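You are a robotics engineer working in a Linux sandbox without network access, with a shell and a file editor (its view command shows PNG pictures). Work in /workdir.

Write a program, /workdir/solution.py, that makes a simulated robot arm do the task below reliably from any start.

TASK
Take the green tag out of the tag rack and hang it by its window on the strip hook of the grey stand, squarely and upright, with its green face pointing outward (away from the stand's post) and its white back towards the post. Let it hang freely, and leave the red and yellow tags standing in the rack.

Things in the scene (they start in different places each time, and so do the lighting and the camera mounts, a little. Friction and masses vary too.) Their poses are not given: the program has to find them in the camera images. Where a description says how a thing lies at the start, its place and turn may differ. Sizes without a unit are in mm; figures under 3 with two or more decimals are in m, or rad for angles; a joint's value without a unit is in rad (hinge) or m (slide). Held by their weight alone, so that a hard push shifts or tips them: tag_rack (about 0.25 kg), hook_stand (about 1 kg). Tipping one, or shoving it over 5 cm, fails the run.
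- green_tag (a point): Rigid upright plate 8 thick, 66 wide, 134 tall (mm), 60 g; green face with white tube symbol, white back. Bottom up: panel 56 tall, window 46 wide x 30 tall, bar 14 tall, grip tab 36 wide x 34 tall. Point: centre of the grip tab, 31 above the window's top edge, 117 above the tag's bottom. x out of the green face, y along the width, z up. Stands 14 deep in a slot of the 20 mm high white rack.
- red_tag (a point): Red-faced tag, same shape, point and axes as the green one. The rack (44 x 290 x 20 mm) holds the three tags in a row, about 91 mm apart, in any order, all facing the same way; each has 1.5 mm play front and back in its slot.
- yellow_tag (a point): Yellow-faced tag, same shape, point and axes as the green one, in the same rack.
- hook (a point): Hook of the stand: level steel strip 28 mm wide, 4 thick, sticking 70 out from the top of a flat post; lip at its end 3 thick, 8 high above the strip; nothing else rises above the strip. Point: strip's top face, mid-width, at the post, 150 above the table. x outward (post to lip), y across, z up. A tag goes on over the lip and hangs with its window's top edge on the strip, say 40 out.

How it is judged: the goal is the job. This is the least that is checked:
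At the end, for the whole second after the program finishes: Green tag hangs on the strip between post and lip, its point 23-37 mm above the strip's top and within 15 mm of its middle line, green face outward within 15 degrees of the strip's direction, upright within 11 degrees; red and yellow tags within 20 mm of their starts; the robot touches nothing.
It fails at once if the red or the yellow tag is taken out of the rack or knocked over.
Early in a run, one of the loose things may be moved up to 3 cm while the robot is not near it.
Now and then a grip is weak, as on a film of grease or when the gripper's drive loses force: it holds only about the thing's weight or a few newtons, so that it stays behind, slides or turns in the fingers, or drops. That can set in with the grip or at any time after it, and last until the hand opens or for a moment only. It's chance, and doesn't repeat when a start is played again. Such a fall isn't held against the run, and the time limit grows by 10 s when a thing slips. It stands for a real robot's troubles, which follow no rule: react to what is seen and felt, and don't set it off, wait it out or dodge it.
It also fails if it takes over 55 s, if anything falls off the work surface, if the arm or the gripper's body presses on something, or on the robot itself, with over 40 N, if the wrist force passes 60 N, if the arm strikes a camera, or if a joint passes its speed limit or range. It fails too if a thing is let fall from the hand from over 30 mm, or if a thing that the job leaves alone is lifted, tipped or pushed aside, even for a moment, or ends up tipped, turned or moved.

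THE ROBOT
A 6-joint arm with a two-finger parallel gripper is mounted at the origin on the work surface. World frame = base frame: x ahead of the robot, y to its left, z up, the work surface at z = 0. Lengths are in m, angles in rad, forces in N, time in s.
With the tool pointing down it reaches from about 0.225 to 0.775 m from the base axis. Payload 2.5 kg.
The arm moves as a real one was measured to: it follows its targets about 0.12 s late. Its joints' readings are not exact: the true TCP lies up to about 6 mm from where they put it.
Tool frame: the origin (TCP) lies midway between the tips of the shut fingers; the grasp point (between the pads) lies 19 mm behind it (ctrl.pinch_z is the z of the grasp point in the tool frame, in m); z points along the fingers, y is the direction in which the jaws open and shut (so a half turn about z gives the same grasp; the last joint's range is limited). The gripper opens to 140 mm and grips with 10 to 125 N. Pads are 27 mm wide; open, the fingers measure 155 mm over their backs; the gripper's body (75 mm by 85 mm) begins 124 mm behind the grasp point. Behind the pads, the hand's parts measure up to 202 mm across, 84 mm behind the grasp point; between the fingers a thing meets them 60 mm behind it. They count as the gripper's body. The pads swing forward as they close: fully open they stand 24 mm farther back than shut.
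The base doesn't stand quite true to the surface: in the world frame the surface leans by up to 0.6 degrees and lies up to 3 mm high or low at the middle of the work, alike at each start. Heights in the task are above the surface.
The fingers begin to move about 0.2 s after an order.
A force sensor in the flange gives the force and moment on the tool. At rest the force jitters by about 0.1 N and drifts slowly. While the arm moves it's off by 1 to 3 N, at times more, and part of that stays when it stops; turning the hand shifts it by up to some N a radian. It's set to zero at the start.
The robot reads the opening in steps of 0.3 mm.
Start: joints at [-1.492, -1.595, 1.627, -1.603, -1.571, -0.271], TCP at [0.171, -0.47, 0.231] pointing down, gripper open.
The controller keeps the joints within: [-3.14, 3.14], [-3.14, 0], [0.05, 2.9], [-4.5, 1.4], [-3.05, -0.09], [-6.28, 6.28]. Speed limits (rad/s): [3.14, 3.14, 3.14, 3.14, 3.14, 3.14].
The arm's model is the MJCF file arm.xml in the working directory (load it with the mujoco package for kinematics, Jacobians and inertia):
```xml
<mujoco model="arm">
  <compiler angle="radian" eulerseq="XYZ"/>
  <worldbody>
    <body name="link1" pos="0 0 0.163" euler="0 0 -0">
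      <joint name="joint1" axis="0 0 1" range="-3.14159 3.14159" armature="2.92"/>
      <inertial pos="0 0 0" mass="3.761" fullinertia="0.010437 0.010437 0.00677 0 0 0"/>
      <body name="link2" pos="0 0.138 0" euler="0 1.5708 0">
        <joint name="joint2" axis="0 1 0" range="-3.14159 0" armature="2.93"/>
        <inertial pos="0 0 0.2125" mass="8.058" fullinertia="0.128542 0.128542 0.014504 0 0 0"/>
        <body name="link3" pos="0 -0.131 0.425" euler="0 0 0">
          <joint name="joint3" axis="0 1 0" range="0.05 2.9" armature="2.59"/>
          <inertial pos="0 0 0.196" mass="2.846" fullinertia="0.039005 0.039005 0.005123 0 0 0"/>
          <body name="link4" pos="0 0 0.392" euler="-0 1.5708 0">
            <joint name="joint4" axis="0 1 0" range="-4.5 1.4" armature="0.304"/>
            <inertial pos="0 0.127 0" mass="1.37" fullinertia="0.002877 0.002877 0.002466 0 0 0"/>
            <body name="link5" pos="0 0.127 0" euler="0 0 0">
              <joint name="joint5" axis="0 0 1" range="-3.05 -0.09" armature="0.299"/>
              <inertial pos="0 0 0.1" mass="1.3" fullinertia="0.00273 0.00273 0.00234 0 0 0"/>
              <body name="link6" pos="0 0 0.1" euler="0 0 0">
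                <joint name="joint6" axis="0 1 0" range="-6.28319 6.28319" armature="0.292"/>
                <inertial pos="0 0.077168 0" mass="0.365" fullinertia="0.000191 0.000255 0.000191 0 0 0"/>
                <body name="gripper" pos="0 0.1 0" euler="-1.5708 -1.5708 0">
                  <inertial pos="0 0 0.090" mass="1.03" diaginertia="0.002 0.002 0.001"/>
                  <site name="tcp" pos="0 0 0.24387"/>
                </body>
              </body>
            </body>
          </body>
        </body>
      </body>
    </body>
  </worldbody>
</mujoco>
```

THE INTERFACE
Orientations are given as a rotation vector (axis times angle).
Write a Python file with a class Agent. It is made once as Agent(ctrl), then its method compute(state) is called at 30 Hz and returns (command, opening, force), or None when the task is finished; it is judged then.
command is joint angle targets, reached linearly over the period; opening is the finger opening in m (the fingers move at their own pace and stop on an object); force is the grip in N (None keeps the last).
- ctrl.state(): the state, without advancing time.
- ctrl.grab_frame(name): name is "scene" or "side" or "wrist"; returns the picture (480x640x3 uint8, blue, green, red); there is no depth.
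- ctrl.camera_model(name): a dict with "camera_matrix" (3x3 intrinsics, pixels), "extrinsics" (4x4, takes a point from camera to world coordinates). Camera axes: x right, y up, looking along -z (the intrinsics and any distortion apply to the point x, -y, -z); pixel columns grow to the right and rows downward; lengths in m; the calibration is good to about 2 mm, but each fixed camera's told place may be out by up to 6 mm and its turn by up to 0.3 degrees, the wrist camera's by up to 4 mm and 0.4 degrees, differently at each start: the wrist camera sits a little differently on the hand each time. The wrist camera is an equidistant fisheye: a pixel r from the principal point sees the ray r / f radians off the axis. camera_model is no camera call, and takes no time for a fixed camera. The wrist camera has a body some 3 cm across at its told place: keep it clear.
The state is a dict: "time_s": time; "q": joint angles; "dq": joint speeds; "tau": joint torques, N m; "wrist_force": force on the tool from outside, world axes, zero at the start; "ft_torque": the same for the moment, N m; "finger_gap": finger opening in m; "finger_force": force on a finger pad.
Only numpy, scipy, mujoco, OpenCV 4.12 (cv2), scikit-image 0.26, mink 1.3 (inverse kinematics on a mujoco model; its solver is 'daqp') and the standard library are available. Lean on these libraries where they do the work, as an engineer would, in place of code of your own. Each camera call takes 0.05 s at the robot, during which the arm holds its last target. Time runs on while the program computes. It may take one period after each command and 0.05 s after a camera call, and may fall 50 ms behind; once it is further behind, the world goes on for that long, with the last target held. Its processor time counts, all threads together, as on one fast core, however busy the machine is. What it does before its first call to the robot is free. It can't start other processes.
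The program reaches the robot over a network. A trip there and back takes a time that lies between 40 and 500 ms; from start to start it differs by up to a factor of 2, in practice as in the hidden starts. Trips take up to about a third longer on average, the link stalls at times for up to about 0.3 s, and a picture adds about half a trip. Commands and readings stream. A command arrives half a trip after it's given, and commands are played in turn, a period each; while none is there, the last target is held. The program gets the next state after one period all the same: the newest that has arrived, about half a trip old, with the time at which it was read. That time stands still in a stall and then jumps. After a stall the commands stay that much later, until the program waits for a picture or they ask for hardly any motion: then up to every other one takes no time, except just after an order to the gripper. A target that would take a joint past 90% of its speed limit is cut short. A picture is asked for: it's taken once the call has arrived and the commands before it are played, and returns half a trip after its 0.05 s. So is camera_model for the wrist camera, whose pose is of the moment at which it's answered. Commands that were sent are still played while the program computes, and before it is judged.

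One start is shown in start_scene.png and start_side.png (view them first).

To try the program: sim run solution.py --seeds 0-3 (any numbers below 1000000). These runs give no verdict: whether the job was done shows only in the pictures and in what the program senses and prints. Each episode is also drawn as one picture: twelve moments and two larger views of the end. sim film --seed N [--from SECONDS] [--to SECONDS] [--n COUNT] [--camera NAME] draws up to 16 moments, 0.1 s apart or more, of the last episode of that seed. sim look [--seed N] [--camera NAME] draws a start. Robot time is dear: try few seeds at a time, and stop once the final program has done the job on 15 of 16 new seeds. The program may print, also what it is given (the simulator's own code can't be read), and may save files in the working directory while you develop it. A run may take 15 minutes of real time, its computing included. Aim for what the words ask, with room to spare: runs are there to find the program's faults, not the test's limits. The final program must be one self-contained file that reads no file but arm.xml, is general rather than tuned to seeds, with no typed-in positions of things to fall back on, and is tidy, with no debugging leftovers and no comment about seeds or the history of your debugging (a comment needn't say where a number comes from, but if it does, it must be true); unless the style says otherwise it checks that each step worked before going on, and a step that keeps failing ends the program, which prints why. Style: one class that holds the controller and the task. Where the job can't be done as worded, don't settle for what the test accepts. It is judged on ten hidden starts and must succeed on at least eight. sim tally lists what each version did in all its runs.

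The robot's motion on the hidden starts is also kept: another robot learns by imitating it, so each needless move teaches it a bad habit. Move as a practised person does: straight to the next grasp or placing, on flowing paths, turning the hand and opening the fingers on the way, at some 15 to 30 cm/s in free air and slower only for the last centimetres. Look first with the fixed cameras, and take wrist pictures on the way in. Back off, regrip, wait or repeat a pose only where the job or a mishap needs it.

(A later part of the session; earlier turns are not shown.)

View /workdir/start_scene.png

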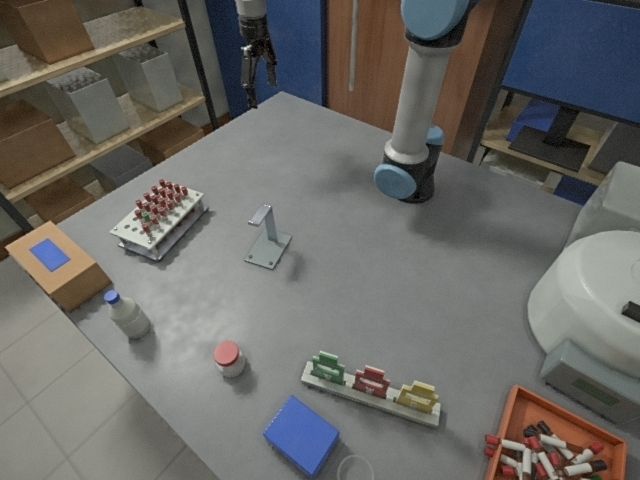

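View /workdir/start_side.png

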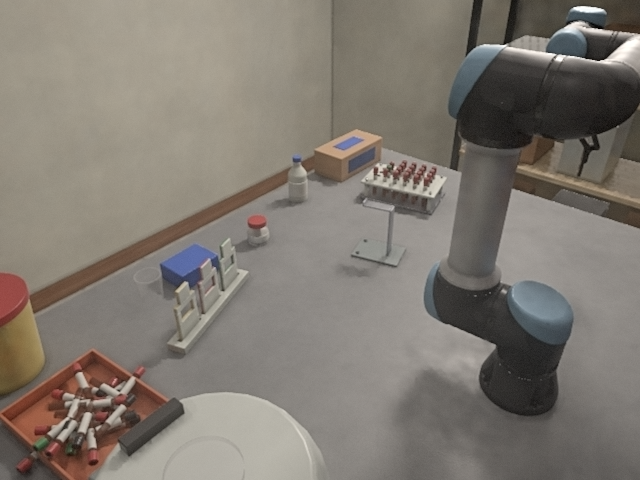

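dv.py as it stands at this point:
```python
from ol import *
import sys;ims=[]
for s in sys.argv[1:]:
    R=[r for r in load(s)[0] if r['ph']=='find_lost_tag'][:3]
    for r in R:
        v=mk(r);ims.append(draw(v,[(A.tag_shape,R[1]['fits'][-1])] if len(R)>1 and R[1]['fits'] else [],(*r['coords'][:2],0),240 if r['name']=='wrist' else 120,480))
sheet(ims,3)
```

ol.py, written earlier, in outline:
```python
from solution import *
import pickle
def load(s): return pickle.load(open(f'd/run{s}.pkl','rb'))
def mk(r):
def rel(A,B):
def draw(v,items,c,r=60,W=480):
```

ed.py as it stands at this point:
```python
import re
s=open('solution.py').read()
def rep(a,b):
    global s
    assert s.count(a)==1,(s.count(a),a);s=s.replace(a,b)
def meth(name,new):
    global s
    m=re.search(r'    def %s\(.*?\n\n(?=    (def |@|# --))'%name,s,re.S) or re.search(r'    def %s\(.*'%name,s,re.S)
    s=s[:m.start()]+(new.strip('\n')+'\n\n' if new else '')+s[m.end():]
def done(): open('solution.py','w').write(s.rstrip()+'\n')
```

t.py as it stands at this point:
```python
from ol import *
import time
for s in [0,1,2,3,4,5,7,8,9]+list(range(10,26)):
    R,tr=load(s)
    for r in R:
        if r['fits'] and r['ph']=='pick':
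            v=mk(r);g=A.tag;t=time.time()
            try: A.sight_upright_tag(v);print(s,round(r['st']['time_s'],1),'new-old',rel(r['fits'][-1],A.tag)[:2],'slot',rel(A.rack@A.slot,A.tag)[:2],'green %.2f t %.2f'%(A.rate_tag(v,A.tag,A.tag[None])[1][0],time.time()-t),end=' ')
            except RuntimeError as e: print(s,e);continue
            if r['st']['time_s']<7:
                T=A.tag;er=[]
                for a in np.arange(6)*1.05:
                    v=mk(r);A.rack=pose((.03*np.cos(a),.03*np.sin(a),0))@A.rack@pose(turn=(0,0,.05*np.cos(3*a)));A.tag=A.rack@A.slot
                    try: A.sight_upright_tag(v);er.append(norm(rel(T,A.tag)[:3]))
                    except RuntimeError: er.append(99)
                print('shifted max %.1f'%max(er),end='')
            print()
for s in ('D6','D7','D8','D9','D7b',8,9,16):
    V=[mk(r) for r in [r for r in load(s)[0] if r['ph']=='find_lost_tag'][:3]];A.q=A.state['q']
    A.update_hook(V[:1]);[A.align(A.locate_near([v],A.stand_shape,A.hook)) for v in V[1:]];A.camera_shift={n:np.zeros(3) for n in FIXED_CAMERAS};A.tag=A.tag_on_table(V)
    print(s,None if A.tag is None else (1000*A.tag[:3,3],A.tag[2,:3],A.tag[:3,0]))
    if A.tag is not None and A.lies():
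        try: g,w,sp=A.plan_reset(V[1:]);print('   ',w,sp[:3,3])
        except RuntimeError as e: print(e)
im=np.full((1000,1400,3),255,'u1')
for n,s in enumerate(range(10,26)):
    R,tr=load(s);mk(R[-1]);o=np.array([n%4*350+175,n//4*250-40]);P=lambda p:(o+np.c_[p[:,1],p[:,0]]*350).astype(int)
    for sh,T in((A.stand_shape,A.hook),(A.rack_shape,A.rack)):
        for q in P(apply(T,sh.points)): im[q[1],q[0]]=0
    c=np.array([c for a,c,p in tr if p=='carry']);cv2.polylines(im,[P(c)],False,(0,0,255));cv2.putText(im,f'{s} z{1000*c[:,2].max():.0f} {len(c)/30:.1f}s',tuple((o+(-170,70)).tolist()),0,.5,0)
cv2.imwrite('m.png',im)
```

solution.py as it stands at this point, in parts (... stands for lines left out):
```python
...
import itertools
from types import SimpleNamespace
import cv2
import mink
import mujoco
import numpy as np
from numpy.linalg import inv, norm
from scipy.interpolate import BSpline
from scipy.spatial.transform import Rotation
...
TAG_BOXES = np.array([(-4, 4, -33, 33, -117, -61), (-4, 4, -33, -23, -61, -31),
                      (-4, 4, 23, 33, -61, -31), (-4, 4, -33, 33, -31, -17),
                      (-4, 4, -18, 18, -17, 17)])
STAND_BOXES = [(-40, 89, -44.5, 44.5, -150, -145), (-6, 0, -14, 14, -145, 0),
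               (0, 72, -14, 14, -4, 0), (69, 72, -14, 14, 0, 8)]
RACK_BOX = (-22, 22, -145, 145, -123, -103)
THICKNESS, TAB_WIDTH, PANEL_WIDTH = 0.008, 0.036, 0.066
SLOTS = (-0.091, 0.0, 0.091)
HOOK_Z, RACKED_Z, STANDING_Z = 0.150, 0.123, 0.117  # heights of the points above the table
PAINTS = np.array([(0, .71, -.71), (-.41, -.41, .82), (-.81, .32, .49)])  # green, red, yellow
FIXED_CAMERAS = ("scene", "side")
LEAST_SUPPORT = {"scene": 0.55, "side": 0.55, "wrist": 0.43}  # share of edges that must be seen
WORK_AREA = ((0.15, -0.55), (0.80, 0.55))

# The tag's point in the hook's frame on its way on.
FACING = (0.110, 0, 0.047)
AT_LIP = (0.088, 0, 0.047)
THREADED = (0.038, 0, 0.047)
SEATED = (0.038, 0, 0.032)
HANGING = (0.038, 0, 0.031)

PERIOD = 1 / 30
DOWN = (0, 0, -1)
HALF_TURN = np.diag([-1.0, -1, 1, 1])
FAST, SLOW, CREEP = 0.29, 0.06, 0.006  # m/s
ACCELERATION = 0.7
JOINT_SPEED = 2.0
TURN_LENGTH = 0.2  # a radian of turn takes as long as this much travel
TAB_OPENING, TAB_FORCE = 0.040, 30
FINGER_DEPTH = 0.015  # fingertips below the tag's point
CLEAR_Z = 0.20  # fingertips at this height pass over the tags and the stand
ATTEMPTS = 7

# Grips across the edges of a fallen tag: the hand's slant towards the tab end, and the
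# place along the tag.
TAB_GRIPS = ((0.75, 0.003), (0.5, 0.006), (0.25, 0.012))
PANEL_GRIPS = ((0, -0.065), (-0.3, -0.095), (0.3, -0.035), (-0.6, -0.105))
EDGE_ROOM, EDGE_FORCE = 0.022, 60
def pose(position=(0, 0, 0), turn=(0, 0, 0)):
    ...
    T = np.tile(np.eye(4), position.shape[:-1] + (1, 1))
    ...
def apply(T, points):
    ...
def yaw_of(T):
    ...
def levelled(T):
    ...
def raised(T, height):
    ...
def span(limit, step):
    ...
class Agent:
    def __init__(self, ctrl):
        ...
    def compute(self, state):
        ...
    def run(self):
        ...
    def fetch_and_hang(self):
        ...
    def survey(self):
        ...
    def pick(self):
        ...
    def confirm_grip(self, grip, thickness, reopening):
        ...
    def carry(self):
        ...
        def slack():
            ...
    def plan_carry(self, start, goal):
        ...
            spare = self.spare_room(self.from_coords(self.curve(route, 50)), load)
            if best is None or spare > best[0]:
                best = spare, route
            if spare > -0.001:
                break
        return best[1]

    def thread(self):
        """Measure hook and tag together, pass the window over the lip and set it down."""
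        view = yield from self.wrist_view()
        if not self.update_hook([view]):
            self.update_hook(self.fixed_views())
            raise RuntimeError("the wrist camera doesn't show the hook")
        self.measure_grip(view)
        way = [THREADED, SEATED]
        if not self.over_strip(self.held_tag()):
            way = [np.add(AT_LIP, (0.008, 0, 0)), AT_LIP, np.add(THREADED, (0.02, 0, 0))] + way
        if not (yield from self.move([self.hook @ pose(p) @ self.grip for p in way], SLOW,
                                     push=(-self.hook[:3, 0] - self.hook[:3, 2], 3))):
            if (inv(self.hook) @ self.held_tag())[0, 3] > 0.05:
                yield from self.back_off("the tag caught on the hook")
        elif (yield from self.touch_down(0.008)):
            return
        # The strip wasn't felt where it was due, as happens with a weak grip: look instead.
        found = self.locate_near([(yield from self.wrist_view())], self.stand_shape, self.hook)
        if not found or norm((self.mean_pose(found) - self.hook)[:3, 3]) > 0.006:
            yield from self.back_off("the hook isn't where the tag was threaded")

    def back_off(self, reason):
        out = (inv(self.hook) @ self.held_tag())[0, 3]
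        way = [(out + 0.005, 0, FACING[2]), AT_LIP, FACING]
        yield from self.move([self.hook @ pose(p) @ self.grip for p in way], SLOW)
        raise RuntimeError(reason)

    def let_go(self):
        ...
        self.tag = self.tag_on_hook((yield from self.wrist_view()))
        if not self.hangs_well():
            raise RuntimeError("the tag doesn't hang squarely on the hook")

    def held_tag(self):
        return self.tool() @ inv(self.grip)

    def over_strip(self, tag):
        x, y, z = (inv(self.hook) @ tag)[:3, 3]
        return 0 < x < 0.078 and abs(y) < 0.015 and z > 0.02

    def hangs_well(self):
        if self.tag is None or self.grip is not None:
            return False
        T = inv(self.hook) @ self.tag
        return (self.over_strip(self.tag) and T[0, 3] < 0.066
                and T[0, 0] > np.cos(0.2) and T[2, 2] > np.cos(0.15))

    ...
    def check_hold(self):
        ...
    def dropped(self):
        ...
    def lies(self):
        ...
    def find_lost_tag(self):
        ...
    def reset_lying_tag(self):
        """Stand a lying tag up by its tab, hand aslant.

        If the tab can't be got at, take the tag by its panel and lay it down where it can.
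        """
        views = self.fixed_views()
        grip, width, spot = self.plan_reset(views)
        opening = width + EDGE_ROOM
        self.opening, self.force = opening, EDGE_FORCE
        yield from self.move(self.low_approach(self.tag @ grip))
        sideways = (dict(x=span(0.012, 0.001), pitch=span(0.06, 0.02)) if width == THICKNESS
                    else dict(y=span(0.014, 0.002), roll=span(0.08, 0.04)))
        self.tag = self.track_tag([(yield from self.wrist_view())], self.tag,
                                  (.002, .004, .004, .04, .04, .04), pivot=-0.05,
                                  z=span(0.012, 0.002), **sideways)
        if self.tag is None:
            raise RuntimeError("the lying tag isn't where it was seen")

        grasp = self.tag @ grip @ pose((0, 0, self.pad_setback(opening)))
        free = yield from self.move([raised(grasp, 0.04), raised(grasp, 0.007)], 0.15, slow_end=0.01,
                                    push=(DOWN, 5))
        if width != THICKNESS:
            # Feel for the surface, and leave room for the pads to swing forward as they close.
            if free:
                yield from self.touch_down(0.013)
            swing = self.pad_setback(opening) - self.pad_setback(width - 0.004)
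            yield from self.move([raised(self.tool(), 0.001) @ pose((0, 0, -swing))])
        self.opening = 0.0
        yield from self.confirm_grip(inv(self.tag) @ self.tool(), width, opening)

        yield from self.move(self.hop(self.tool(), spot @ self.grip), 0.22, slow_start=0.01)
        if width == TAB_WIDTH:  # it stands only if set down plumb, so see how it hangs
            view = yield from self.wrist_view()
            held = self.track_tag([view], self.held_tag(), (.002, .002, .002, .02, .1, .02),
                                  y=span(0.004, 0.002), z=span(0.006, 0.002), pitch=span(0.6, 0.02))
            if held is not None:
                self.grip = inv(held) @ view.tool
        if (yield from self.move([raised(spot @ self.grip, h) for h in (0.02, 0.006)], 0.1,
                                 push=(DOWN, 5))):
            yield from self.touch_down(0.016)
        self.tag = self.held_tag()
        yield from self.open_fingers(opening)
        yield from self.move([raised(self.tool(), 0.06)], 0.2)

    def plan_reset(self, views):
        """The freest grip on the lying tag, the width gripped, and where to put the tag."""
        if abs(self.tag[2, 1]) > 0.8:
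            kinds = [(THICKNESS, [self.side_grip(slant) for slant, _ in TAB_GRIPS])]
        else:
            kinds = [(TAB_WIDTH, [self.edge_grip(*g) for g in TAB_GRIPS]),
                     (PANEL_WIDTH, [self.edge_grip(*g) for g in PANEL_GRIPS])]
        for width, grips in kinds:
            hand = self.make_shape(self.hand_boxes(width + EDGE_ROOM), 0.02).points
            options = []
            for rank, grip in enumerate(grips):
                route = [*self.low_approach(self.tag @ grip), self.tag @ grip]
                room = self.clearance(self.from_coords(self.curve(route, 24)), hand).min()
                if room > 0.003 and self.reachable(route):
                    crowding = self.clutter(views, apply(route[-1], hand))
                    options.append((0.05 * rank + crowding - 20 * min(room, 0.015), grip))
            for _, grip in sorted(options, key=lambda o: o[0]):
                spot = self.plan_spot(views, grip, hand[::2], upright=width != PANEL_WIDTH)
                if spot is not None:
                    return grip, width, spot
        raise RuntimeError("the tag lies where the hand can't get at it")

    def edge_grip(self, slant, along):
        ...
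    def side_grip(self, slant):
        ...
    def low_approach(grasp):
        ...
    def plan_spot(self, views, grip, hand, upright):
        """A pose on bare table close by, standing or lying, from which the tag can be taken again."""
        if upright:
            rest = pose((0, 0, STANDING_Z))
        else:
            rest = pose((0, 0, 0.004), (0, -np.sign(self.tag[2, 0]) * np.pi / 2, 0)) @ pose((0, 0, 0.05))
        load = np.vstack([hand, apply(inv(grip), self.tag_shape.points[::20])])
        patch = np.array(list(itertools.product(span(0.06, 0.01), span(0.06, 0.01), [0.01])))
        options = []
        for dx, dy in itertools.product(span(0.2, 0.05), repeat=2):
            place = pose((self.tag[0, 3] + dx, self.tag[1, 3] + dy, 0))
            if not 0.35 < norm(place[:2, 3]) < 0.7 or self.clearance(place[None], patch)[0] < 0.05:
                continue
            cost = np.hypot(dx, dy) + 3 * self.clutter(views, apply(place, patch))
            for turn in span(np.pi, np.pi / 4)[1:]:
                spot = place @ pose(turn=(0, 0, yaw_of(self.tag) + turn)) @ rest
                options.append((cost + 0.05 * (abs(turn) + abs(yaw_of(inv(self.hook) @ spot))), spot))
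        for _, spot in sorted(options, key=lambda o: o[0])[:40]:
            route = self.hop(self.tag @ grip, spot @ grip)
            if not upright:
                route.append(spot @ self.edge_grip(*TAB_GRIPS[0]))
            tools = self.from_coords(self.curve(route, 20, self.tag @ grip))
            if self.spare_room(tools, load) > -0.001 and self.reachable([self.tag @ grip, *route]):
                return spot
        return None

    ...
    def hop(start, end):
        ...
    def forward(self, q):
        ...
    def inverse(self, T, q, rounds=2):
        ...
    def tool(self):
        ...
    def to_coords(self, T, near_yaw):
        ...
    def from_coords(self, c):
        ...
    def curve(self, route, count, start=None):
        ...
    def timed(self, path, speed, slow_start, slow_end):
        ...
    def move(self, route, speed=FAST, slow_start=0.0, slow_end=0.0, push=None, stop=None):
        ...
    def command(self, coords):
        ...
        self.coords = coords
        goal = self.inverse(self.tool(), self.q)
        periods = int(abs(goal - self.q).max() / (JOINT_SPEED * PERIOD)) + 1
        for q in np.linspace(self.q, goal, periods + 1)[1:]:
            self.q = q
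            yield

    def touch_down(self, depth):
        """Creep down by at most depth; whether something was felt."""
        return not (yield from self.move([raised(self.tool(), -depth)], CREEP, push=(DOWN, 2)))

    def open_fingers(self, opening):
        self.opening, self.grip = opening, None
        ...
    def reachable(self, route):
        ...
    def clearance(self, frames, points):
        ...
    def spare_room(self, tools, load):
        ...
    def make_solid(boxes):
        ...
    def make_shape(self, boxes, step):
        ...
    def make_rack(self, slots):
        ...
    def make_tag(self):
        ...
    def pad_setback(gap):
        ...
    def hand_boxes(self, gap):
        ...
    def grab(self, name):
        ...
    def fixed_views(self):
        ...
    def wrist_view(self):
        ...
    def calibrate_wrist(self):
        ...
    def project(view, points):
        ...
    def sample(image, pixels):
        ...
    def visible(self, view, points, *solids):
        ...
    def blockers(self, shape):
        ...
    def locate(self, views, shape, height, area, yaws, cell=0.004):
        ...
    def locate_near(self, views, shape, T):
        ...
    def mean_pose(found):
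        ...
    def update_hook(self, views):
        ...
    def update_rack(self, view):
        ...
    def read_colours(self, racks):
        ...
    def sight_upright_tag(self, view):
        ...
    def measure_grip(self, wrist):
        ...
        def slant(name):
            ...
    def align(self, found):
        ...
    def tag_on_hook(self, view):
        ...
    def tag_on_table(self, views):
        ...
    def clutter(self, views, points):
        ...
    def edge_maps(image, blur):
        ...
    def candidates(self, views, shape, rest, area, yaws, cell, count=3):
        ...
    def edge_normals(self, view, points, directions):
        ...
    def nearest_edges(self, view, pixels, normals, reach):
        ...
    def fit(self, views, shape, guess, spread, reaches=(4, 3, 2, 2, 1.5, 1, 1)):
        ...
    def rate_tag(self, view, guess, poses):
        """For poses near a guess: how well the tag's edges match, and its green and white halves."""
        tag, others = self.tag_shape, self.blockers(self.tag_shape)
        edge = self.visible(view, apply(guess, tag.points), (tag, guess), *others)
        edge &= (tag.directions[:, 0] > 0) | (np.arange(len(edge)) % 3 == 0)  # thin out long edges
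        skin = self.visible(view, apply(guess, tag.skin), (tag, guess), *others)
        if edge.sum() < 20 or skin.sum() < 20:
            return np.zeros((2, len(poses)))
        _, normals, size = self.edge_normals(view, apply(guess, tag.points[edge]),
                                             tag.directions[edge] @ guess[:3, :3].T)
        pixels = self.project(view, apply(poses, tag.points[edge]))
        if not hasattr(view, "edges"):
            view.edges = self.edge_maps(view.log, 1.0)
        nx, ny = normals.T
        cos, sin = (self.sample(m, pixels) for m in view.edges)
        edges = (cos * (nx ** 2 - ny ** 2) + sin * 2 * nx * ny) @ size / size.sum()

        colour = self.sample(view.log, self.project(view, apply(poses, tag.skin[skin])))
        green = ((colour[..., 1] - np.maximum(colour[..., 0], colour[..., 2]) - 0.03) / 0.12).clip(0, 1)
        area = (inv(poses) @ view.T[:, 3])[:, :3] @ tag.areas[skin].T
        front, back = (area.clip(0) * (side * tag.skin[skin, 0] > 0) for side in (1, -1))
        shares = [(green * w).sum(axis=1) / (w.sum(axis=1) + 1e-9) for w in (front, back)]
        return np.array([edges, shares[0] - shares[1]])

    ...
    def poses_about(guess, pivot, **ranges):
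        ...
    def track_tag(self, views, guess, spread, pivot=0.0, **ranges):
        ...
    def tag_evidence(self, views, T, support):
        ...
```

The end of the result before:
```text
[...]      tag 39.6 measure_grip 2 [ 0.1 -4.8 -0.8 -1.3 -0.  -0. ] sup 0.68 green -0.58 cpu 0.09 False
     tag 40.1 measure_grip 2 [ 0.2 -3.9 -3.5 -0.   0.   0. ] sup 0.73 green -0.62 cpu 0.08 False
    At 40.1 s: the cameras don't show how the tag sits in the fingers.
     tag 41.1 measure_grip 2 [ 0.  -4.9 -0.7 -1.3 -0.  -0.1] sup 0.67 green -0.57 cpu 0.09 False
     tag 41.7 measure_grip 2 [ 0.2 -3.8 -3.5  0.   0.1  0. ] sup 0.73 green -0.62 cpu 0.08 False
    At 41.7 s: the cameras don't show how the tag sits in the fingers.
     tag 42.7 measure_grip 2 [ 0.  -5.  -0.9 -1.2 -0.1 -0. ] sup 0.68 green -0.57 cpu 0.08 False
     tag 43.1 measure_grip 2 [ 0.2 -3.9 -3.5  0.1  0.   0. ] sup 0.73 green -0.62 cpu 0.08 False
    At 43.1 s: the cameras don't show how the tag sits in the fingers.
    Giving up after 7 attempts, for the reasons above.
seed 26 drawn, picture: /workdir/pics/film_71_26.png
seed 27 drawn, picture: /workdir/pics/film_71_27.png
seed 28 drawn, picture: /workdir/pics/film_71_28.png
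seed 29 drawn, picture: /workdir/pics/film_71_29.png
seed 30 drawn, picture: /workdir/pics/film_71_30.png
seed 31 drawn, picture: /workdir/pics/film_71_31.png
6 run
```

```bash
cd /workdir; python dv.py 26 31; cp m.png m2.png; sim film --seed 28 --from 11.6 --to 12.46 --n 8 --camera wrist; ls -t pics | head -1 | xargs -I{} cp pics/{} m3.png
cat > t.py <<'E'
from ol import *
tr=load(31)[1];k=max(range(len(tr)),key=lambda i:norm(tr[i][0]['wrist_force']))
for a,c,p in tr[k-22:k+8:2]: print('%.2f gap %.1f ff %.0f cmd %.1f z %.1f'%(a['time_s'],a['finger_gap']*1000,a['finger_force'],1000*c[2],1000*A.forward(a['q'])[2,3]),a['wrist_force'],p)
ims=[]
for s,t in ((31,(15,31)),(29,(0,13))):
  for r in load(s)[0]:
    if r['fits'] and t[0]<r['st']['time_s']<t[1]:
        T=r['fits'][-1];ims.append(draw(mk(r),[(A.tag_shape,T)],apply(T,[(0,0,-.04)])[0],90 if r['name']=='wrist' else 45))
sheet(ims,3)
for s in (31,26,27,30,9,8,'D7'):
    V=[mk(r) for r in [r for r in load(s)[0] if r['ph']=='find_lost_tag'][:3]];A.q=A.state['q']
    A.update_hook(V[:1]);[A.align(A.locate_near([v],A.stand_shape,A.hook)) for v in V[1:]];A.camera_shift={n:np.zeros(3) for n in FIXED_CAMERAS};T=A.tag_on_table(V)
    print(s,T[2,0],[np.array([A.rate_tag(v,X,X[None])[1][0] for v in V]) for X in (T,T@HALF_TURN)])
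E
python t.py
```

View /workdir/m2.png

View /workdir/m.png

View /workdir/m3.png

```text
picture: /workdir/pics/part_1_28.png
19.57 gap 58.0 ff 0 cmd 3.5 z 5.7 [-2.82  0.06 -0.38] touch_down
19.63 gap 58.0 ff 0 cmd 3.1 z 5.3 [-2.51 -0.11 -1.25] touch_down
19.67 gap 58.0 ff 0 cmd 2.7 z 5.1 [-2.48  0.12 -0.69] touch_down
19.79 gap 58.0 ff 0 cmd 2.3 z 4.4 [-2.56  0.02 -0.61] touch_down
19.85 gap 58.0 ff 0 cmd 1.9 z 4.0 [-2.41  0.08 -0.84] touch_down
19.92 gap 58.0 ff 0 cmd 1.5 z 3.6 [-2.9  -0.11 -0.73] touch_down
19.97 gap 58.0 ff 1 cmd 1.1 z 3.4 [-3.25 -0.08  1.22] touch_down
20.06 gap 58.0 ff 5 cmd 3.0 z 3.0 [-9.02  1.09  9.21] touch_down
20.12 gap 58.0 ff 9 cmd 3.3 z 2.8 [-15.72   2.22  18.24] reset_lying_tag
20.19 gap 58.0 ff 15 cmd 4.5 z 2.6 [-24.73   2.89  29.32] reset_lying_tag
20.23 gap 58.0 ff 18 cmd 5.8 z 2.5 [-30.6    3.53  36.71] reset_lying_tag
20.31 gap 58.0 ff 21 cmd 6.1 z 2.5 [-36.16   4.42  42.22] reset_lying_tag
20.38 gap 58.0 ff 8 cmd 6.1 z 2.9 [-15.59   2.17  14.69] reset_lying_tag
20.46 gap 58.0 ff 0 cmd 6.1 z 3.5 [-3.21  0.81  0.22] reset_lying_tag
20.50 gap 58.0 ff 0 cmd 6.1 z 4.0 [-2.74  0.1  -0.17] reset_lying_tag
31 -0.9998510693912174 [array([ 0.  ,  0.18, -0.23]), array([ 0.  , -0.18,  0.23])]
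26 -0.9999996985447164 [array([0.  , 0.  , 0.02]), array([ 0.  ,  0.  , -0.02])]
27 -0.9999207229798767 [array([0., 0., 0.]), array([0., 0., 0.])]
30 -0.9999415280890156 [array([0., 0., 0.]), array([ 0., -0.,  0.])]
9 -0.9999268196381674 [array([0.  , 0.05, 0.01]), array([ 0.  , -0.05, -0.01])]
8 0.9935632276727081 [array([-0.03,  0.47,  0.66]), array([ 0.03, -0.5 , -0.68])]
D7 0.9994541516351373 [array([0.02, 0.28, 0.4 ]), array([-0.02, -0.28, -0.4 ])]
```

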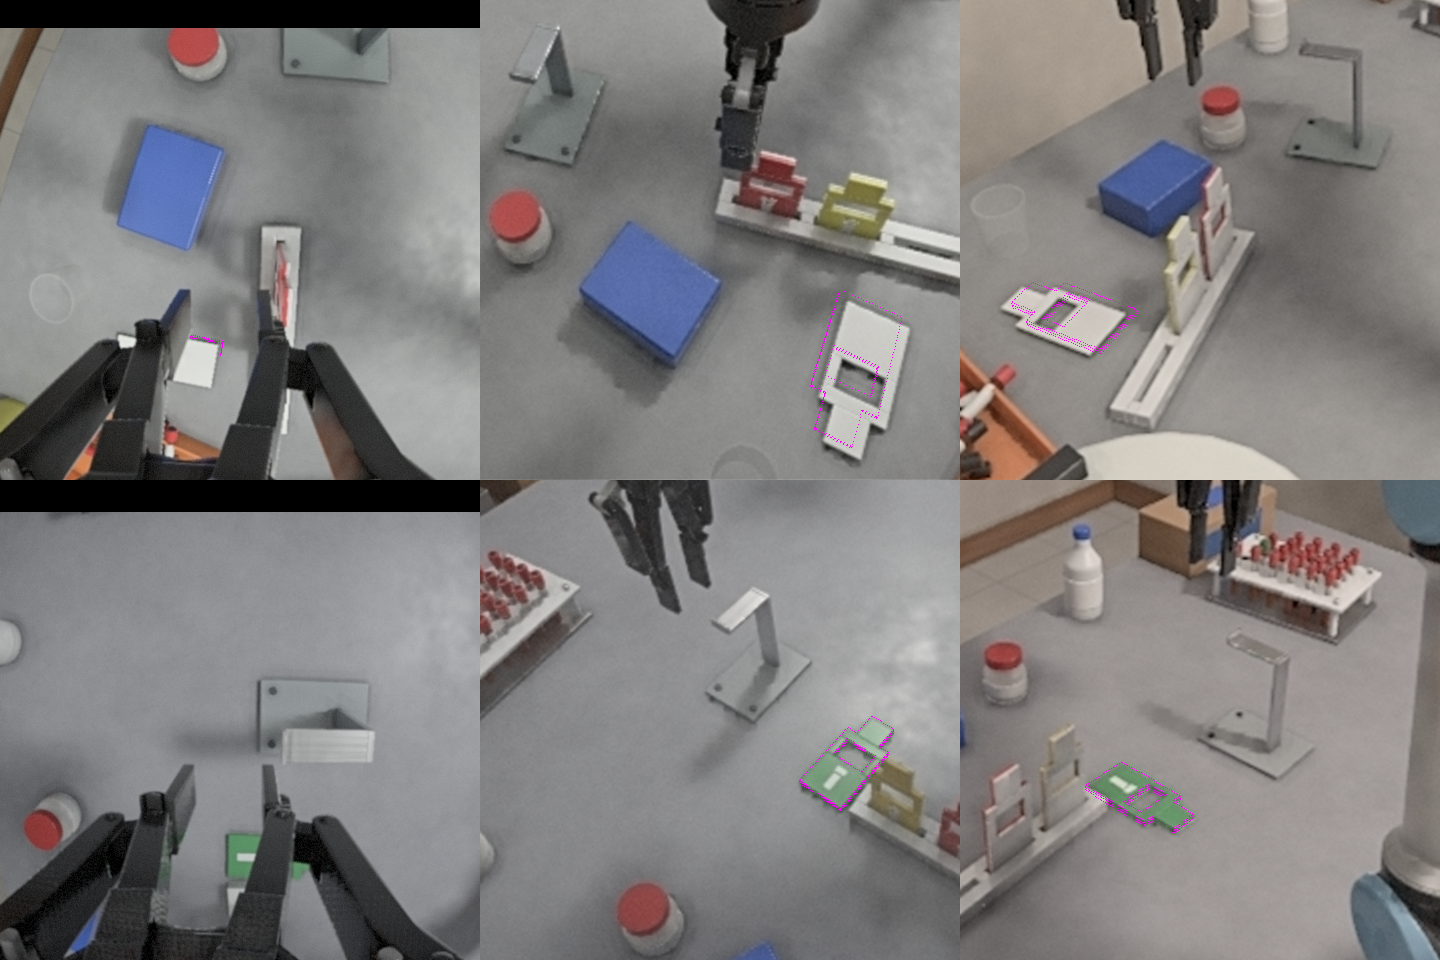

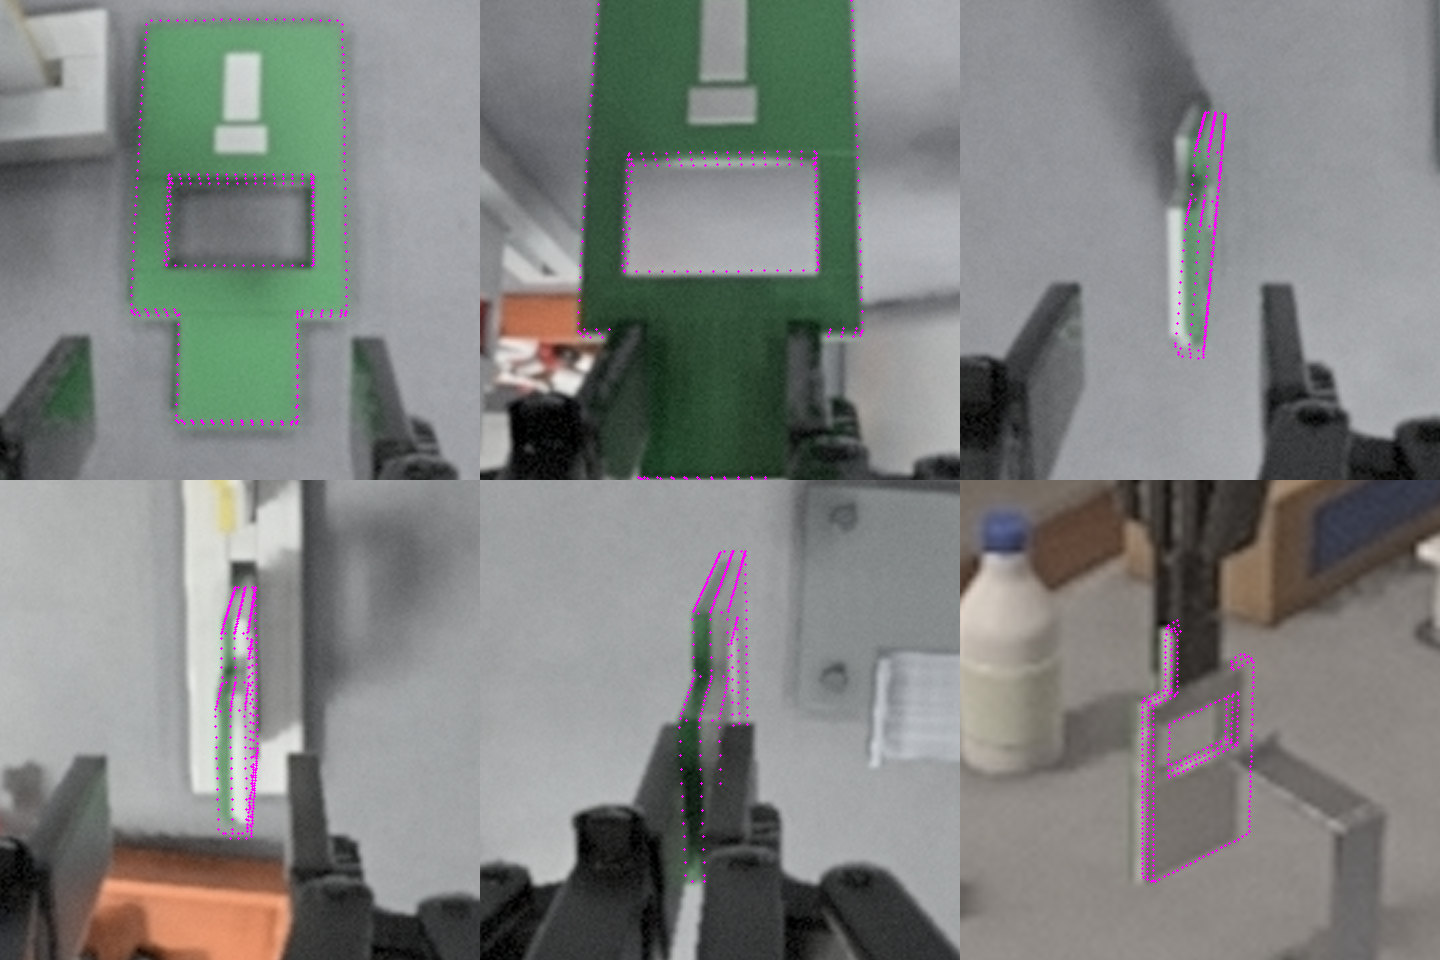

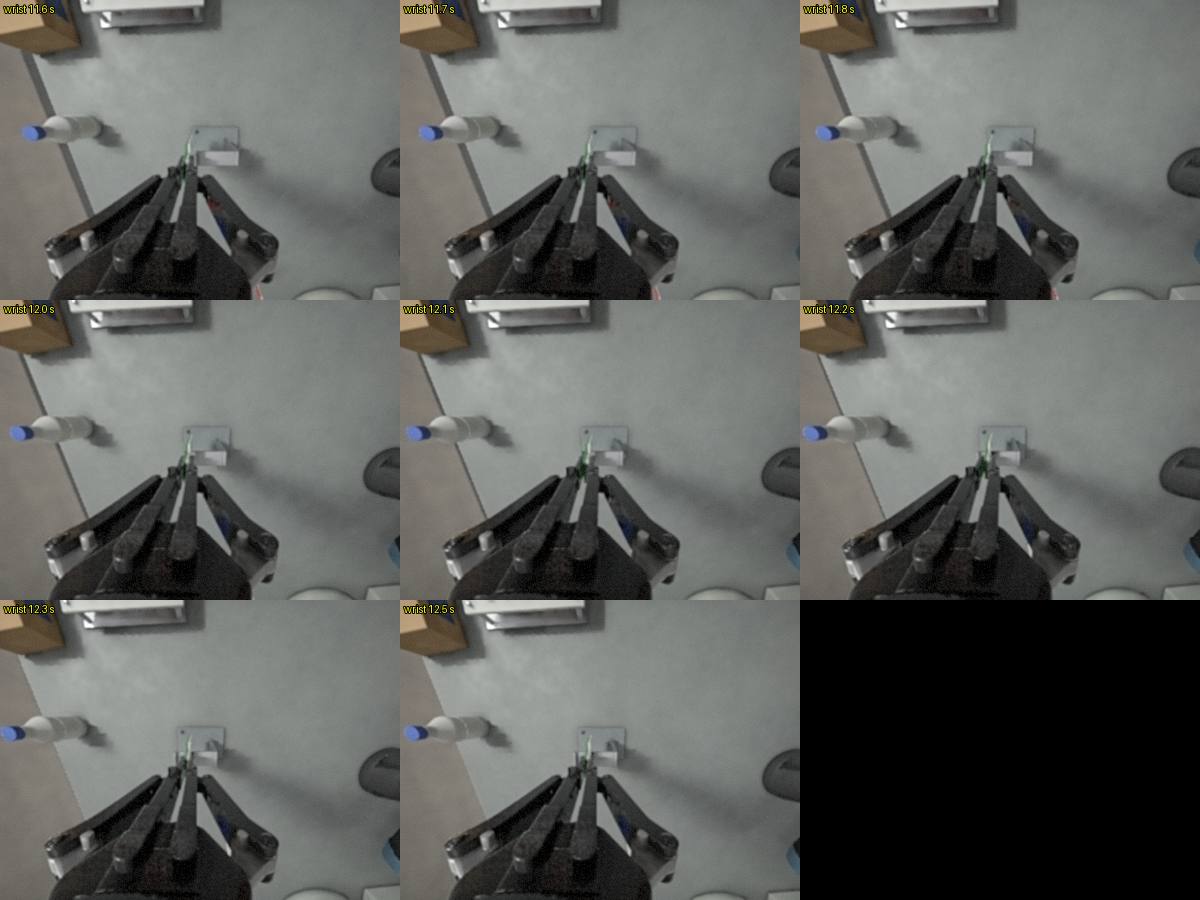

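```bash
cd /workdir; python - <<'E'
from ed import *
rep('''        shares = [(green * w).sum(axis=1) / (w.sum(axis=1) + 1e-9) for w in (front, back)]
''','''        least = 0.2 * (front + back).sum(axis=1) + 1e-9  # a half that is barely seen says little
        shares = [(green * w).sum(axis=1) / np.maximum(w.sum(axis=1), least) for w in (front, back)]
''')
rep("TAB_OPENING, TAB_FORCE = 0.040, 30\n","TAB_OPENING = 0.040\nTAB_FORCE = 15  # light, so that the tag gives way in the fingers if it is pressed on the hook\n")
rep("FAST, SLOW, CREEP = 0.29, 0.06, 0.006","FAST, SLOW, CREEP = 0.29, 0.06, 0.006")
rep("def touch_down(self, depth):","def touch_down(self, depth, speed=CREEP):")
rep("-depth)], CREEP,","-depth)], speed,")
rep("touch_down(0.013)","touch_down(0.012, CREEP / 2)")
rep("raised(grasp, 0.007)]","raised(grasp, 0.006)]")
meth('thread','''
    def thread(self):
        """Measure hook and tag together, pass the window over the lip and set it down."""
        view = yield from self.wrist_view()
        if not self.update_hook([view]):
            self.update_hook(self.fixed_views())
            raise RuntimeError("the wrist camera doesn't show the hook")
        self.measure_grip(view)
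        outs = [self.held_out()] if self.over_strip(self.held_tag()) else LINING_UP
        way = [(out, 0, THREADING_Z) for out in (*outs, HANGING[0])] + [np.add(HANGING, (0, 0, 0.001))]
        if (yield from self.move_on_hook(way, push=(-self.hook[:3, 0] - self.hook[:3, 2], 3))):
            if (yield from self.touch_down(0.01)):
                return
        elif self.held_out() > HANGING[0] + 0.012:
            if self.held_out() > BEHIND_LIP:
                yield from self.move_on_hook([FACING])
            raise RuntimeError("the tag caught on the hook")
        # The strip wasn't felt where it was due, as happens with a weak grip: look instead.
        found = self.locate_near([(yield from self.wrist_view())], self.stand_shape, self.hook)
        if not found or norm((self.mean_pose(found) - self.hook)[:3, 3]) > 0.006:
            yield from self.move_on_hook([(HANGING[0], 0, THREADING_Z), (0.06, 0, THREADING_Z), FACING])
            raise RuntimeError("the hook isn't where the tag was threaded")
''')
meth('back_off','''
    def move_on_hook(self, points, push=None):
        """Move the held tag slowly, square to the hook, by way of points in the hook's frame."""
        return (yield from self.move([self.hook @ pose(p) @ self.grip for p in points], SLOW, push=push))
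''')
rep('''    def over_strip(self''','''    def held_out(self):
        """How far out from the post the held tag is."""
        return (inv(self.hook) @ self.held_tag())[0, 3]

    def over_strip(self''')
rep("T[0, 3] < 0.066","T[0, 3] < BEHIND_LIP")
import ed,re
ed.s=re.sub(r"FACING = .*?HANGING = \(0.038, 0, 0.031\)\n",'''THREADING_Z = 0.047
FACING = (0.110, 0, THREADING_Z)
LINING_UP = (0.096, 0.088, 0.058)
BEHIND_LIP = 0.067
HANGING = (0.038, 0, 0.031)
''',ed.s,1,re.S)
rep("The tag's point in the hook's frame on its way on.","The tag's point in the hook's frame on its way on: height, places, distances from the post.")
rep('''        for _, spot in sorted(options, key=lambda o: o[0])[:40]:
            route = self.hop(self.tag @ grip, spot @ grip)
''','''        options.sort(key=lambda o: o[0])
        for height, (_, spot) in itertools.product((0.05, 0.19), options[:40]):
            route = self.hop(self.tag @ grip, spot @ grip, height)
''')
rep('''*route]):
                return spot
''','''*route]):
                return spot, height
''')
rep('''                spot = self.plan_spot(views, grip, hand[::2], upright=width != PANEL_WIDTH)
                if spot is not None:
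                    return grip, width, spot
''','''                placing = self.plan_spot(views, grip, hand[::2], upright=width != PANEL_WIDTH)
                if placing:
                    return grip, width, *placing
''')
rep("grip, width, spot = self","grip, width, spot, height = self")
rep("self.hop(self.tool(), spot @ self.grip), 0.22","self.hop(self.tool(), spot @ self.grip, height), 0.22")
rep('''        """A pose on bare table close by, standing or lying, from which the tag can be taken again."""
''','''        """A pose on bare table close by where the tag can be taken again, and how high to hop to it."""
''')
meth('hop','''
    def hop(start, end, height):
        """The way from a grasp on the table to just above another place on it."""
        top = max(start[2, 3], end[2, 3]) + height
        middle = pose((start - end)[:3, 3] * 0.1) @ end
        return [raised(start, 0.6 * height), raised(start, 1.1 * height),
                raised(middle, top - middle[2, 3]), raised(end, 0.03)]
''')
done()
E
cat > t.py <<'E'
from ol import *
import time
for s in (31,26,27,29,30,9,8,'D7','D6','D7b',16):
    V=[mk(r) for r in [r for r in load(s)[0] if r['ph']=='find_lost_tag'][:3]];A.q=A.state['q']
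    A.update_hook(V[:1]);[A.align(A.locate_near([v],A.stand_shape,A.hook)) for v in V[1:]];A.camera_shift={n:np.zeros(3) for n in FIXED_CAMERAS};A.tag=T=A.tag_on_table(V)
    if T is None: print(s,None);continue
    print(s,T[2,:3],np.array([A.rate_tag(v,T,T[None])[1][0] for v in V]),end=' ');t=time.time()
    if A.lies():
        try: g,w,sp,h=A.plan_reset(V[1:]);print(w,sp[:3,3],h,round(time.time()-t,2),end='')
        except RuntimeError as e: print(e,end='')
    print()
ims=[]
for s in list(range(10,26))+[29]:
    R=[r for r in load(s)[0] if r['ph']=='carry' and r['fits']][:2];w,v=map(mk,R);A.align(A.locate_near([v],A.stand_shape,A.hook));A.camera_shift={n:np.zeros(3) for n in FIXED_CAMERAS}
    e=w.tool@inv(A.grip);P=A.poses_about(e,0,y=span(0.006, 0.003), z=span(0.018, 0.003) - 0.012,roll=span(0.48, 0.04));S=[A.rate_tag(x,e,P) for x in (w,v)]
    print(s,v.name,rel(e,R[1]['fits'][-1])[1:4],'green %.2f'%A.rate_tag(w,R[1]['fits'][-1],R[1]['fits'][-1][None])[1][0],(100*sum(a+.3*b for a,b in S).reshape(5,13,25).max((0,2))).round()[4:])
    if s==29: ims=[draw(v,it,apply(A.hook,[(.06,0,-.05)])[0],50,640) for it in ([],[(A.stand_shape,A.hook),(A.tag_shape,R[1]['fits'][-1])],[(A.tag_shape,e@pose((0,-.004,-.002)))])]
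sheet(ims,3)
E
python t.py
```

View /workdir/m.png

```text
31 [1.   0.02 0.02] [0.   0.39 0.59] 0.036 [ 0.39 -0.02  0.12] 0.05 0.14
26 [-1. -0. -0.] [0.   0.   0.01] the tag lies where the hand can't get at it
27 [-1.   -0.01 -0.01] [0. 0. 0.] 0.036 [ 0.63 -0.12  0.12] 0.05 0.16
29 [ 0.01 -1.   -0.  ] [0.6  0.54 0.  ] 0.008 [0.51 0.02 0.12] 0.05 0.14
30 [-1.    0.01  0.01] [0. 0. 0.] 0.066 [ 0.63 -0.1   0.  ] 0.05 0.23
9 [-1.    0.01 -0.01] [0.   0.02 0.  ] 0.066 [ 0.63 -0.09  0.  ] 0.05 0.19
8 [ 1.   -0.06 -0.01] [0.85 0.69 0.56] 0.066 [ 0.51 -0.14  0.  ] 0.05 0.15
D7 [ 1.   -0.02  0.03] [0.85 0.68 0.55] 0.066 [ 0.56 -0.11  0.  ] 0.05 0.16
D6 [ 0.01 -0.    1.  ] [0.06 0.62 0.12] 
D7b [0.06 1.   0.03] [0.27 0.4  0.  ] 0.008 [ 0.57 -0.36  0.12] 0.05 0.16
16 None
10 scene [-0.77 -1.55 -0.03] green 0.71 [ 70.  77.  85.  93. 101. 106. 102.  95.  87.]
11 side [-0.55 -1.21  0.12] green 0.89 [59. 66. 71. 76. 82. 87. 83. 76. 68.]
12 scene [-0.12 -5.1  -0.36] green 0.93 [ 84.  93. 103. 111. 116. 115. 108. 100.  91.]
13 scene [ 6.16 -0.6  -0.13] green 0.72 [59. 66. 73. 80. 88. 95. 95. 94. 85.]
14 scene [ 0.05 -2.55 -0.17] green 0.86 [ 76.  84.  93. 102. 110. 117. 115. 107.  98.]
15 scene [-1.99 -4.53 -0.06] green 0.81 [ 74.  82.  91. 103. 111. 113. 106.  95.  85.]
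16 scene [ 3.08 -7.18  0.2 ] green 0.69 [ 83.  94. 106. 112. 110. 101.  91.  81.  74.]
17 side [ 0.52 -1.8  -0.09] green 0.75 [61. 64. 71. 77. 82. 90. 87. 76. 65.]
18 side [-1.02 -3.2  -0.34] green 0.86 [59. 66. 72. 78. 83. 83. 77. 68. 60.]
19 side [ 0.59 -4.46 -0.32] green 0.83 [53. 61. 71. 78. 83. 83. 74. 65. 60.]
20 side [-2.81 -1.7   1.98] green 0.88 [65. 72. 78. 84. 90. 92. 90. 83. 74.]
21 side [ 0.46 -3.83 -0.15] green 0.70 [54. 62. 68. 72. 78. 83. 76. 65. 53.]
22 side [ 0.5  -3.66 -0.16] green 0.73 [50. 59. 67. 75. 80. 81. 73. 64. 56.]
23 side [ 0.22 -2.89  0.15] green 0.69 [53. 58. 64. 71. 80. 88. 84. 71. 57.]
24 scene [-0.29 -3.32 -0.12] green 0.79 [ 69.  77.  84.  93. 102. 104.  99.  92.  84.]
25 side [ 0.16 -2.81 -0.36] green 0.81 [48. 55. 63. 70. 78. 84. 81. 71. 62.]
29 side [ -3.73 -10.62  -0.41] green 0.68 [71. 79. 86. 85. 82. 74. 65. 57. 51.]
<stdin>:47: DeprecationWarning: 'count' is passed as positional argument
```

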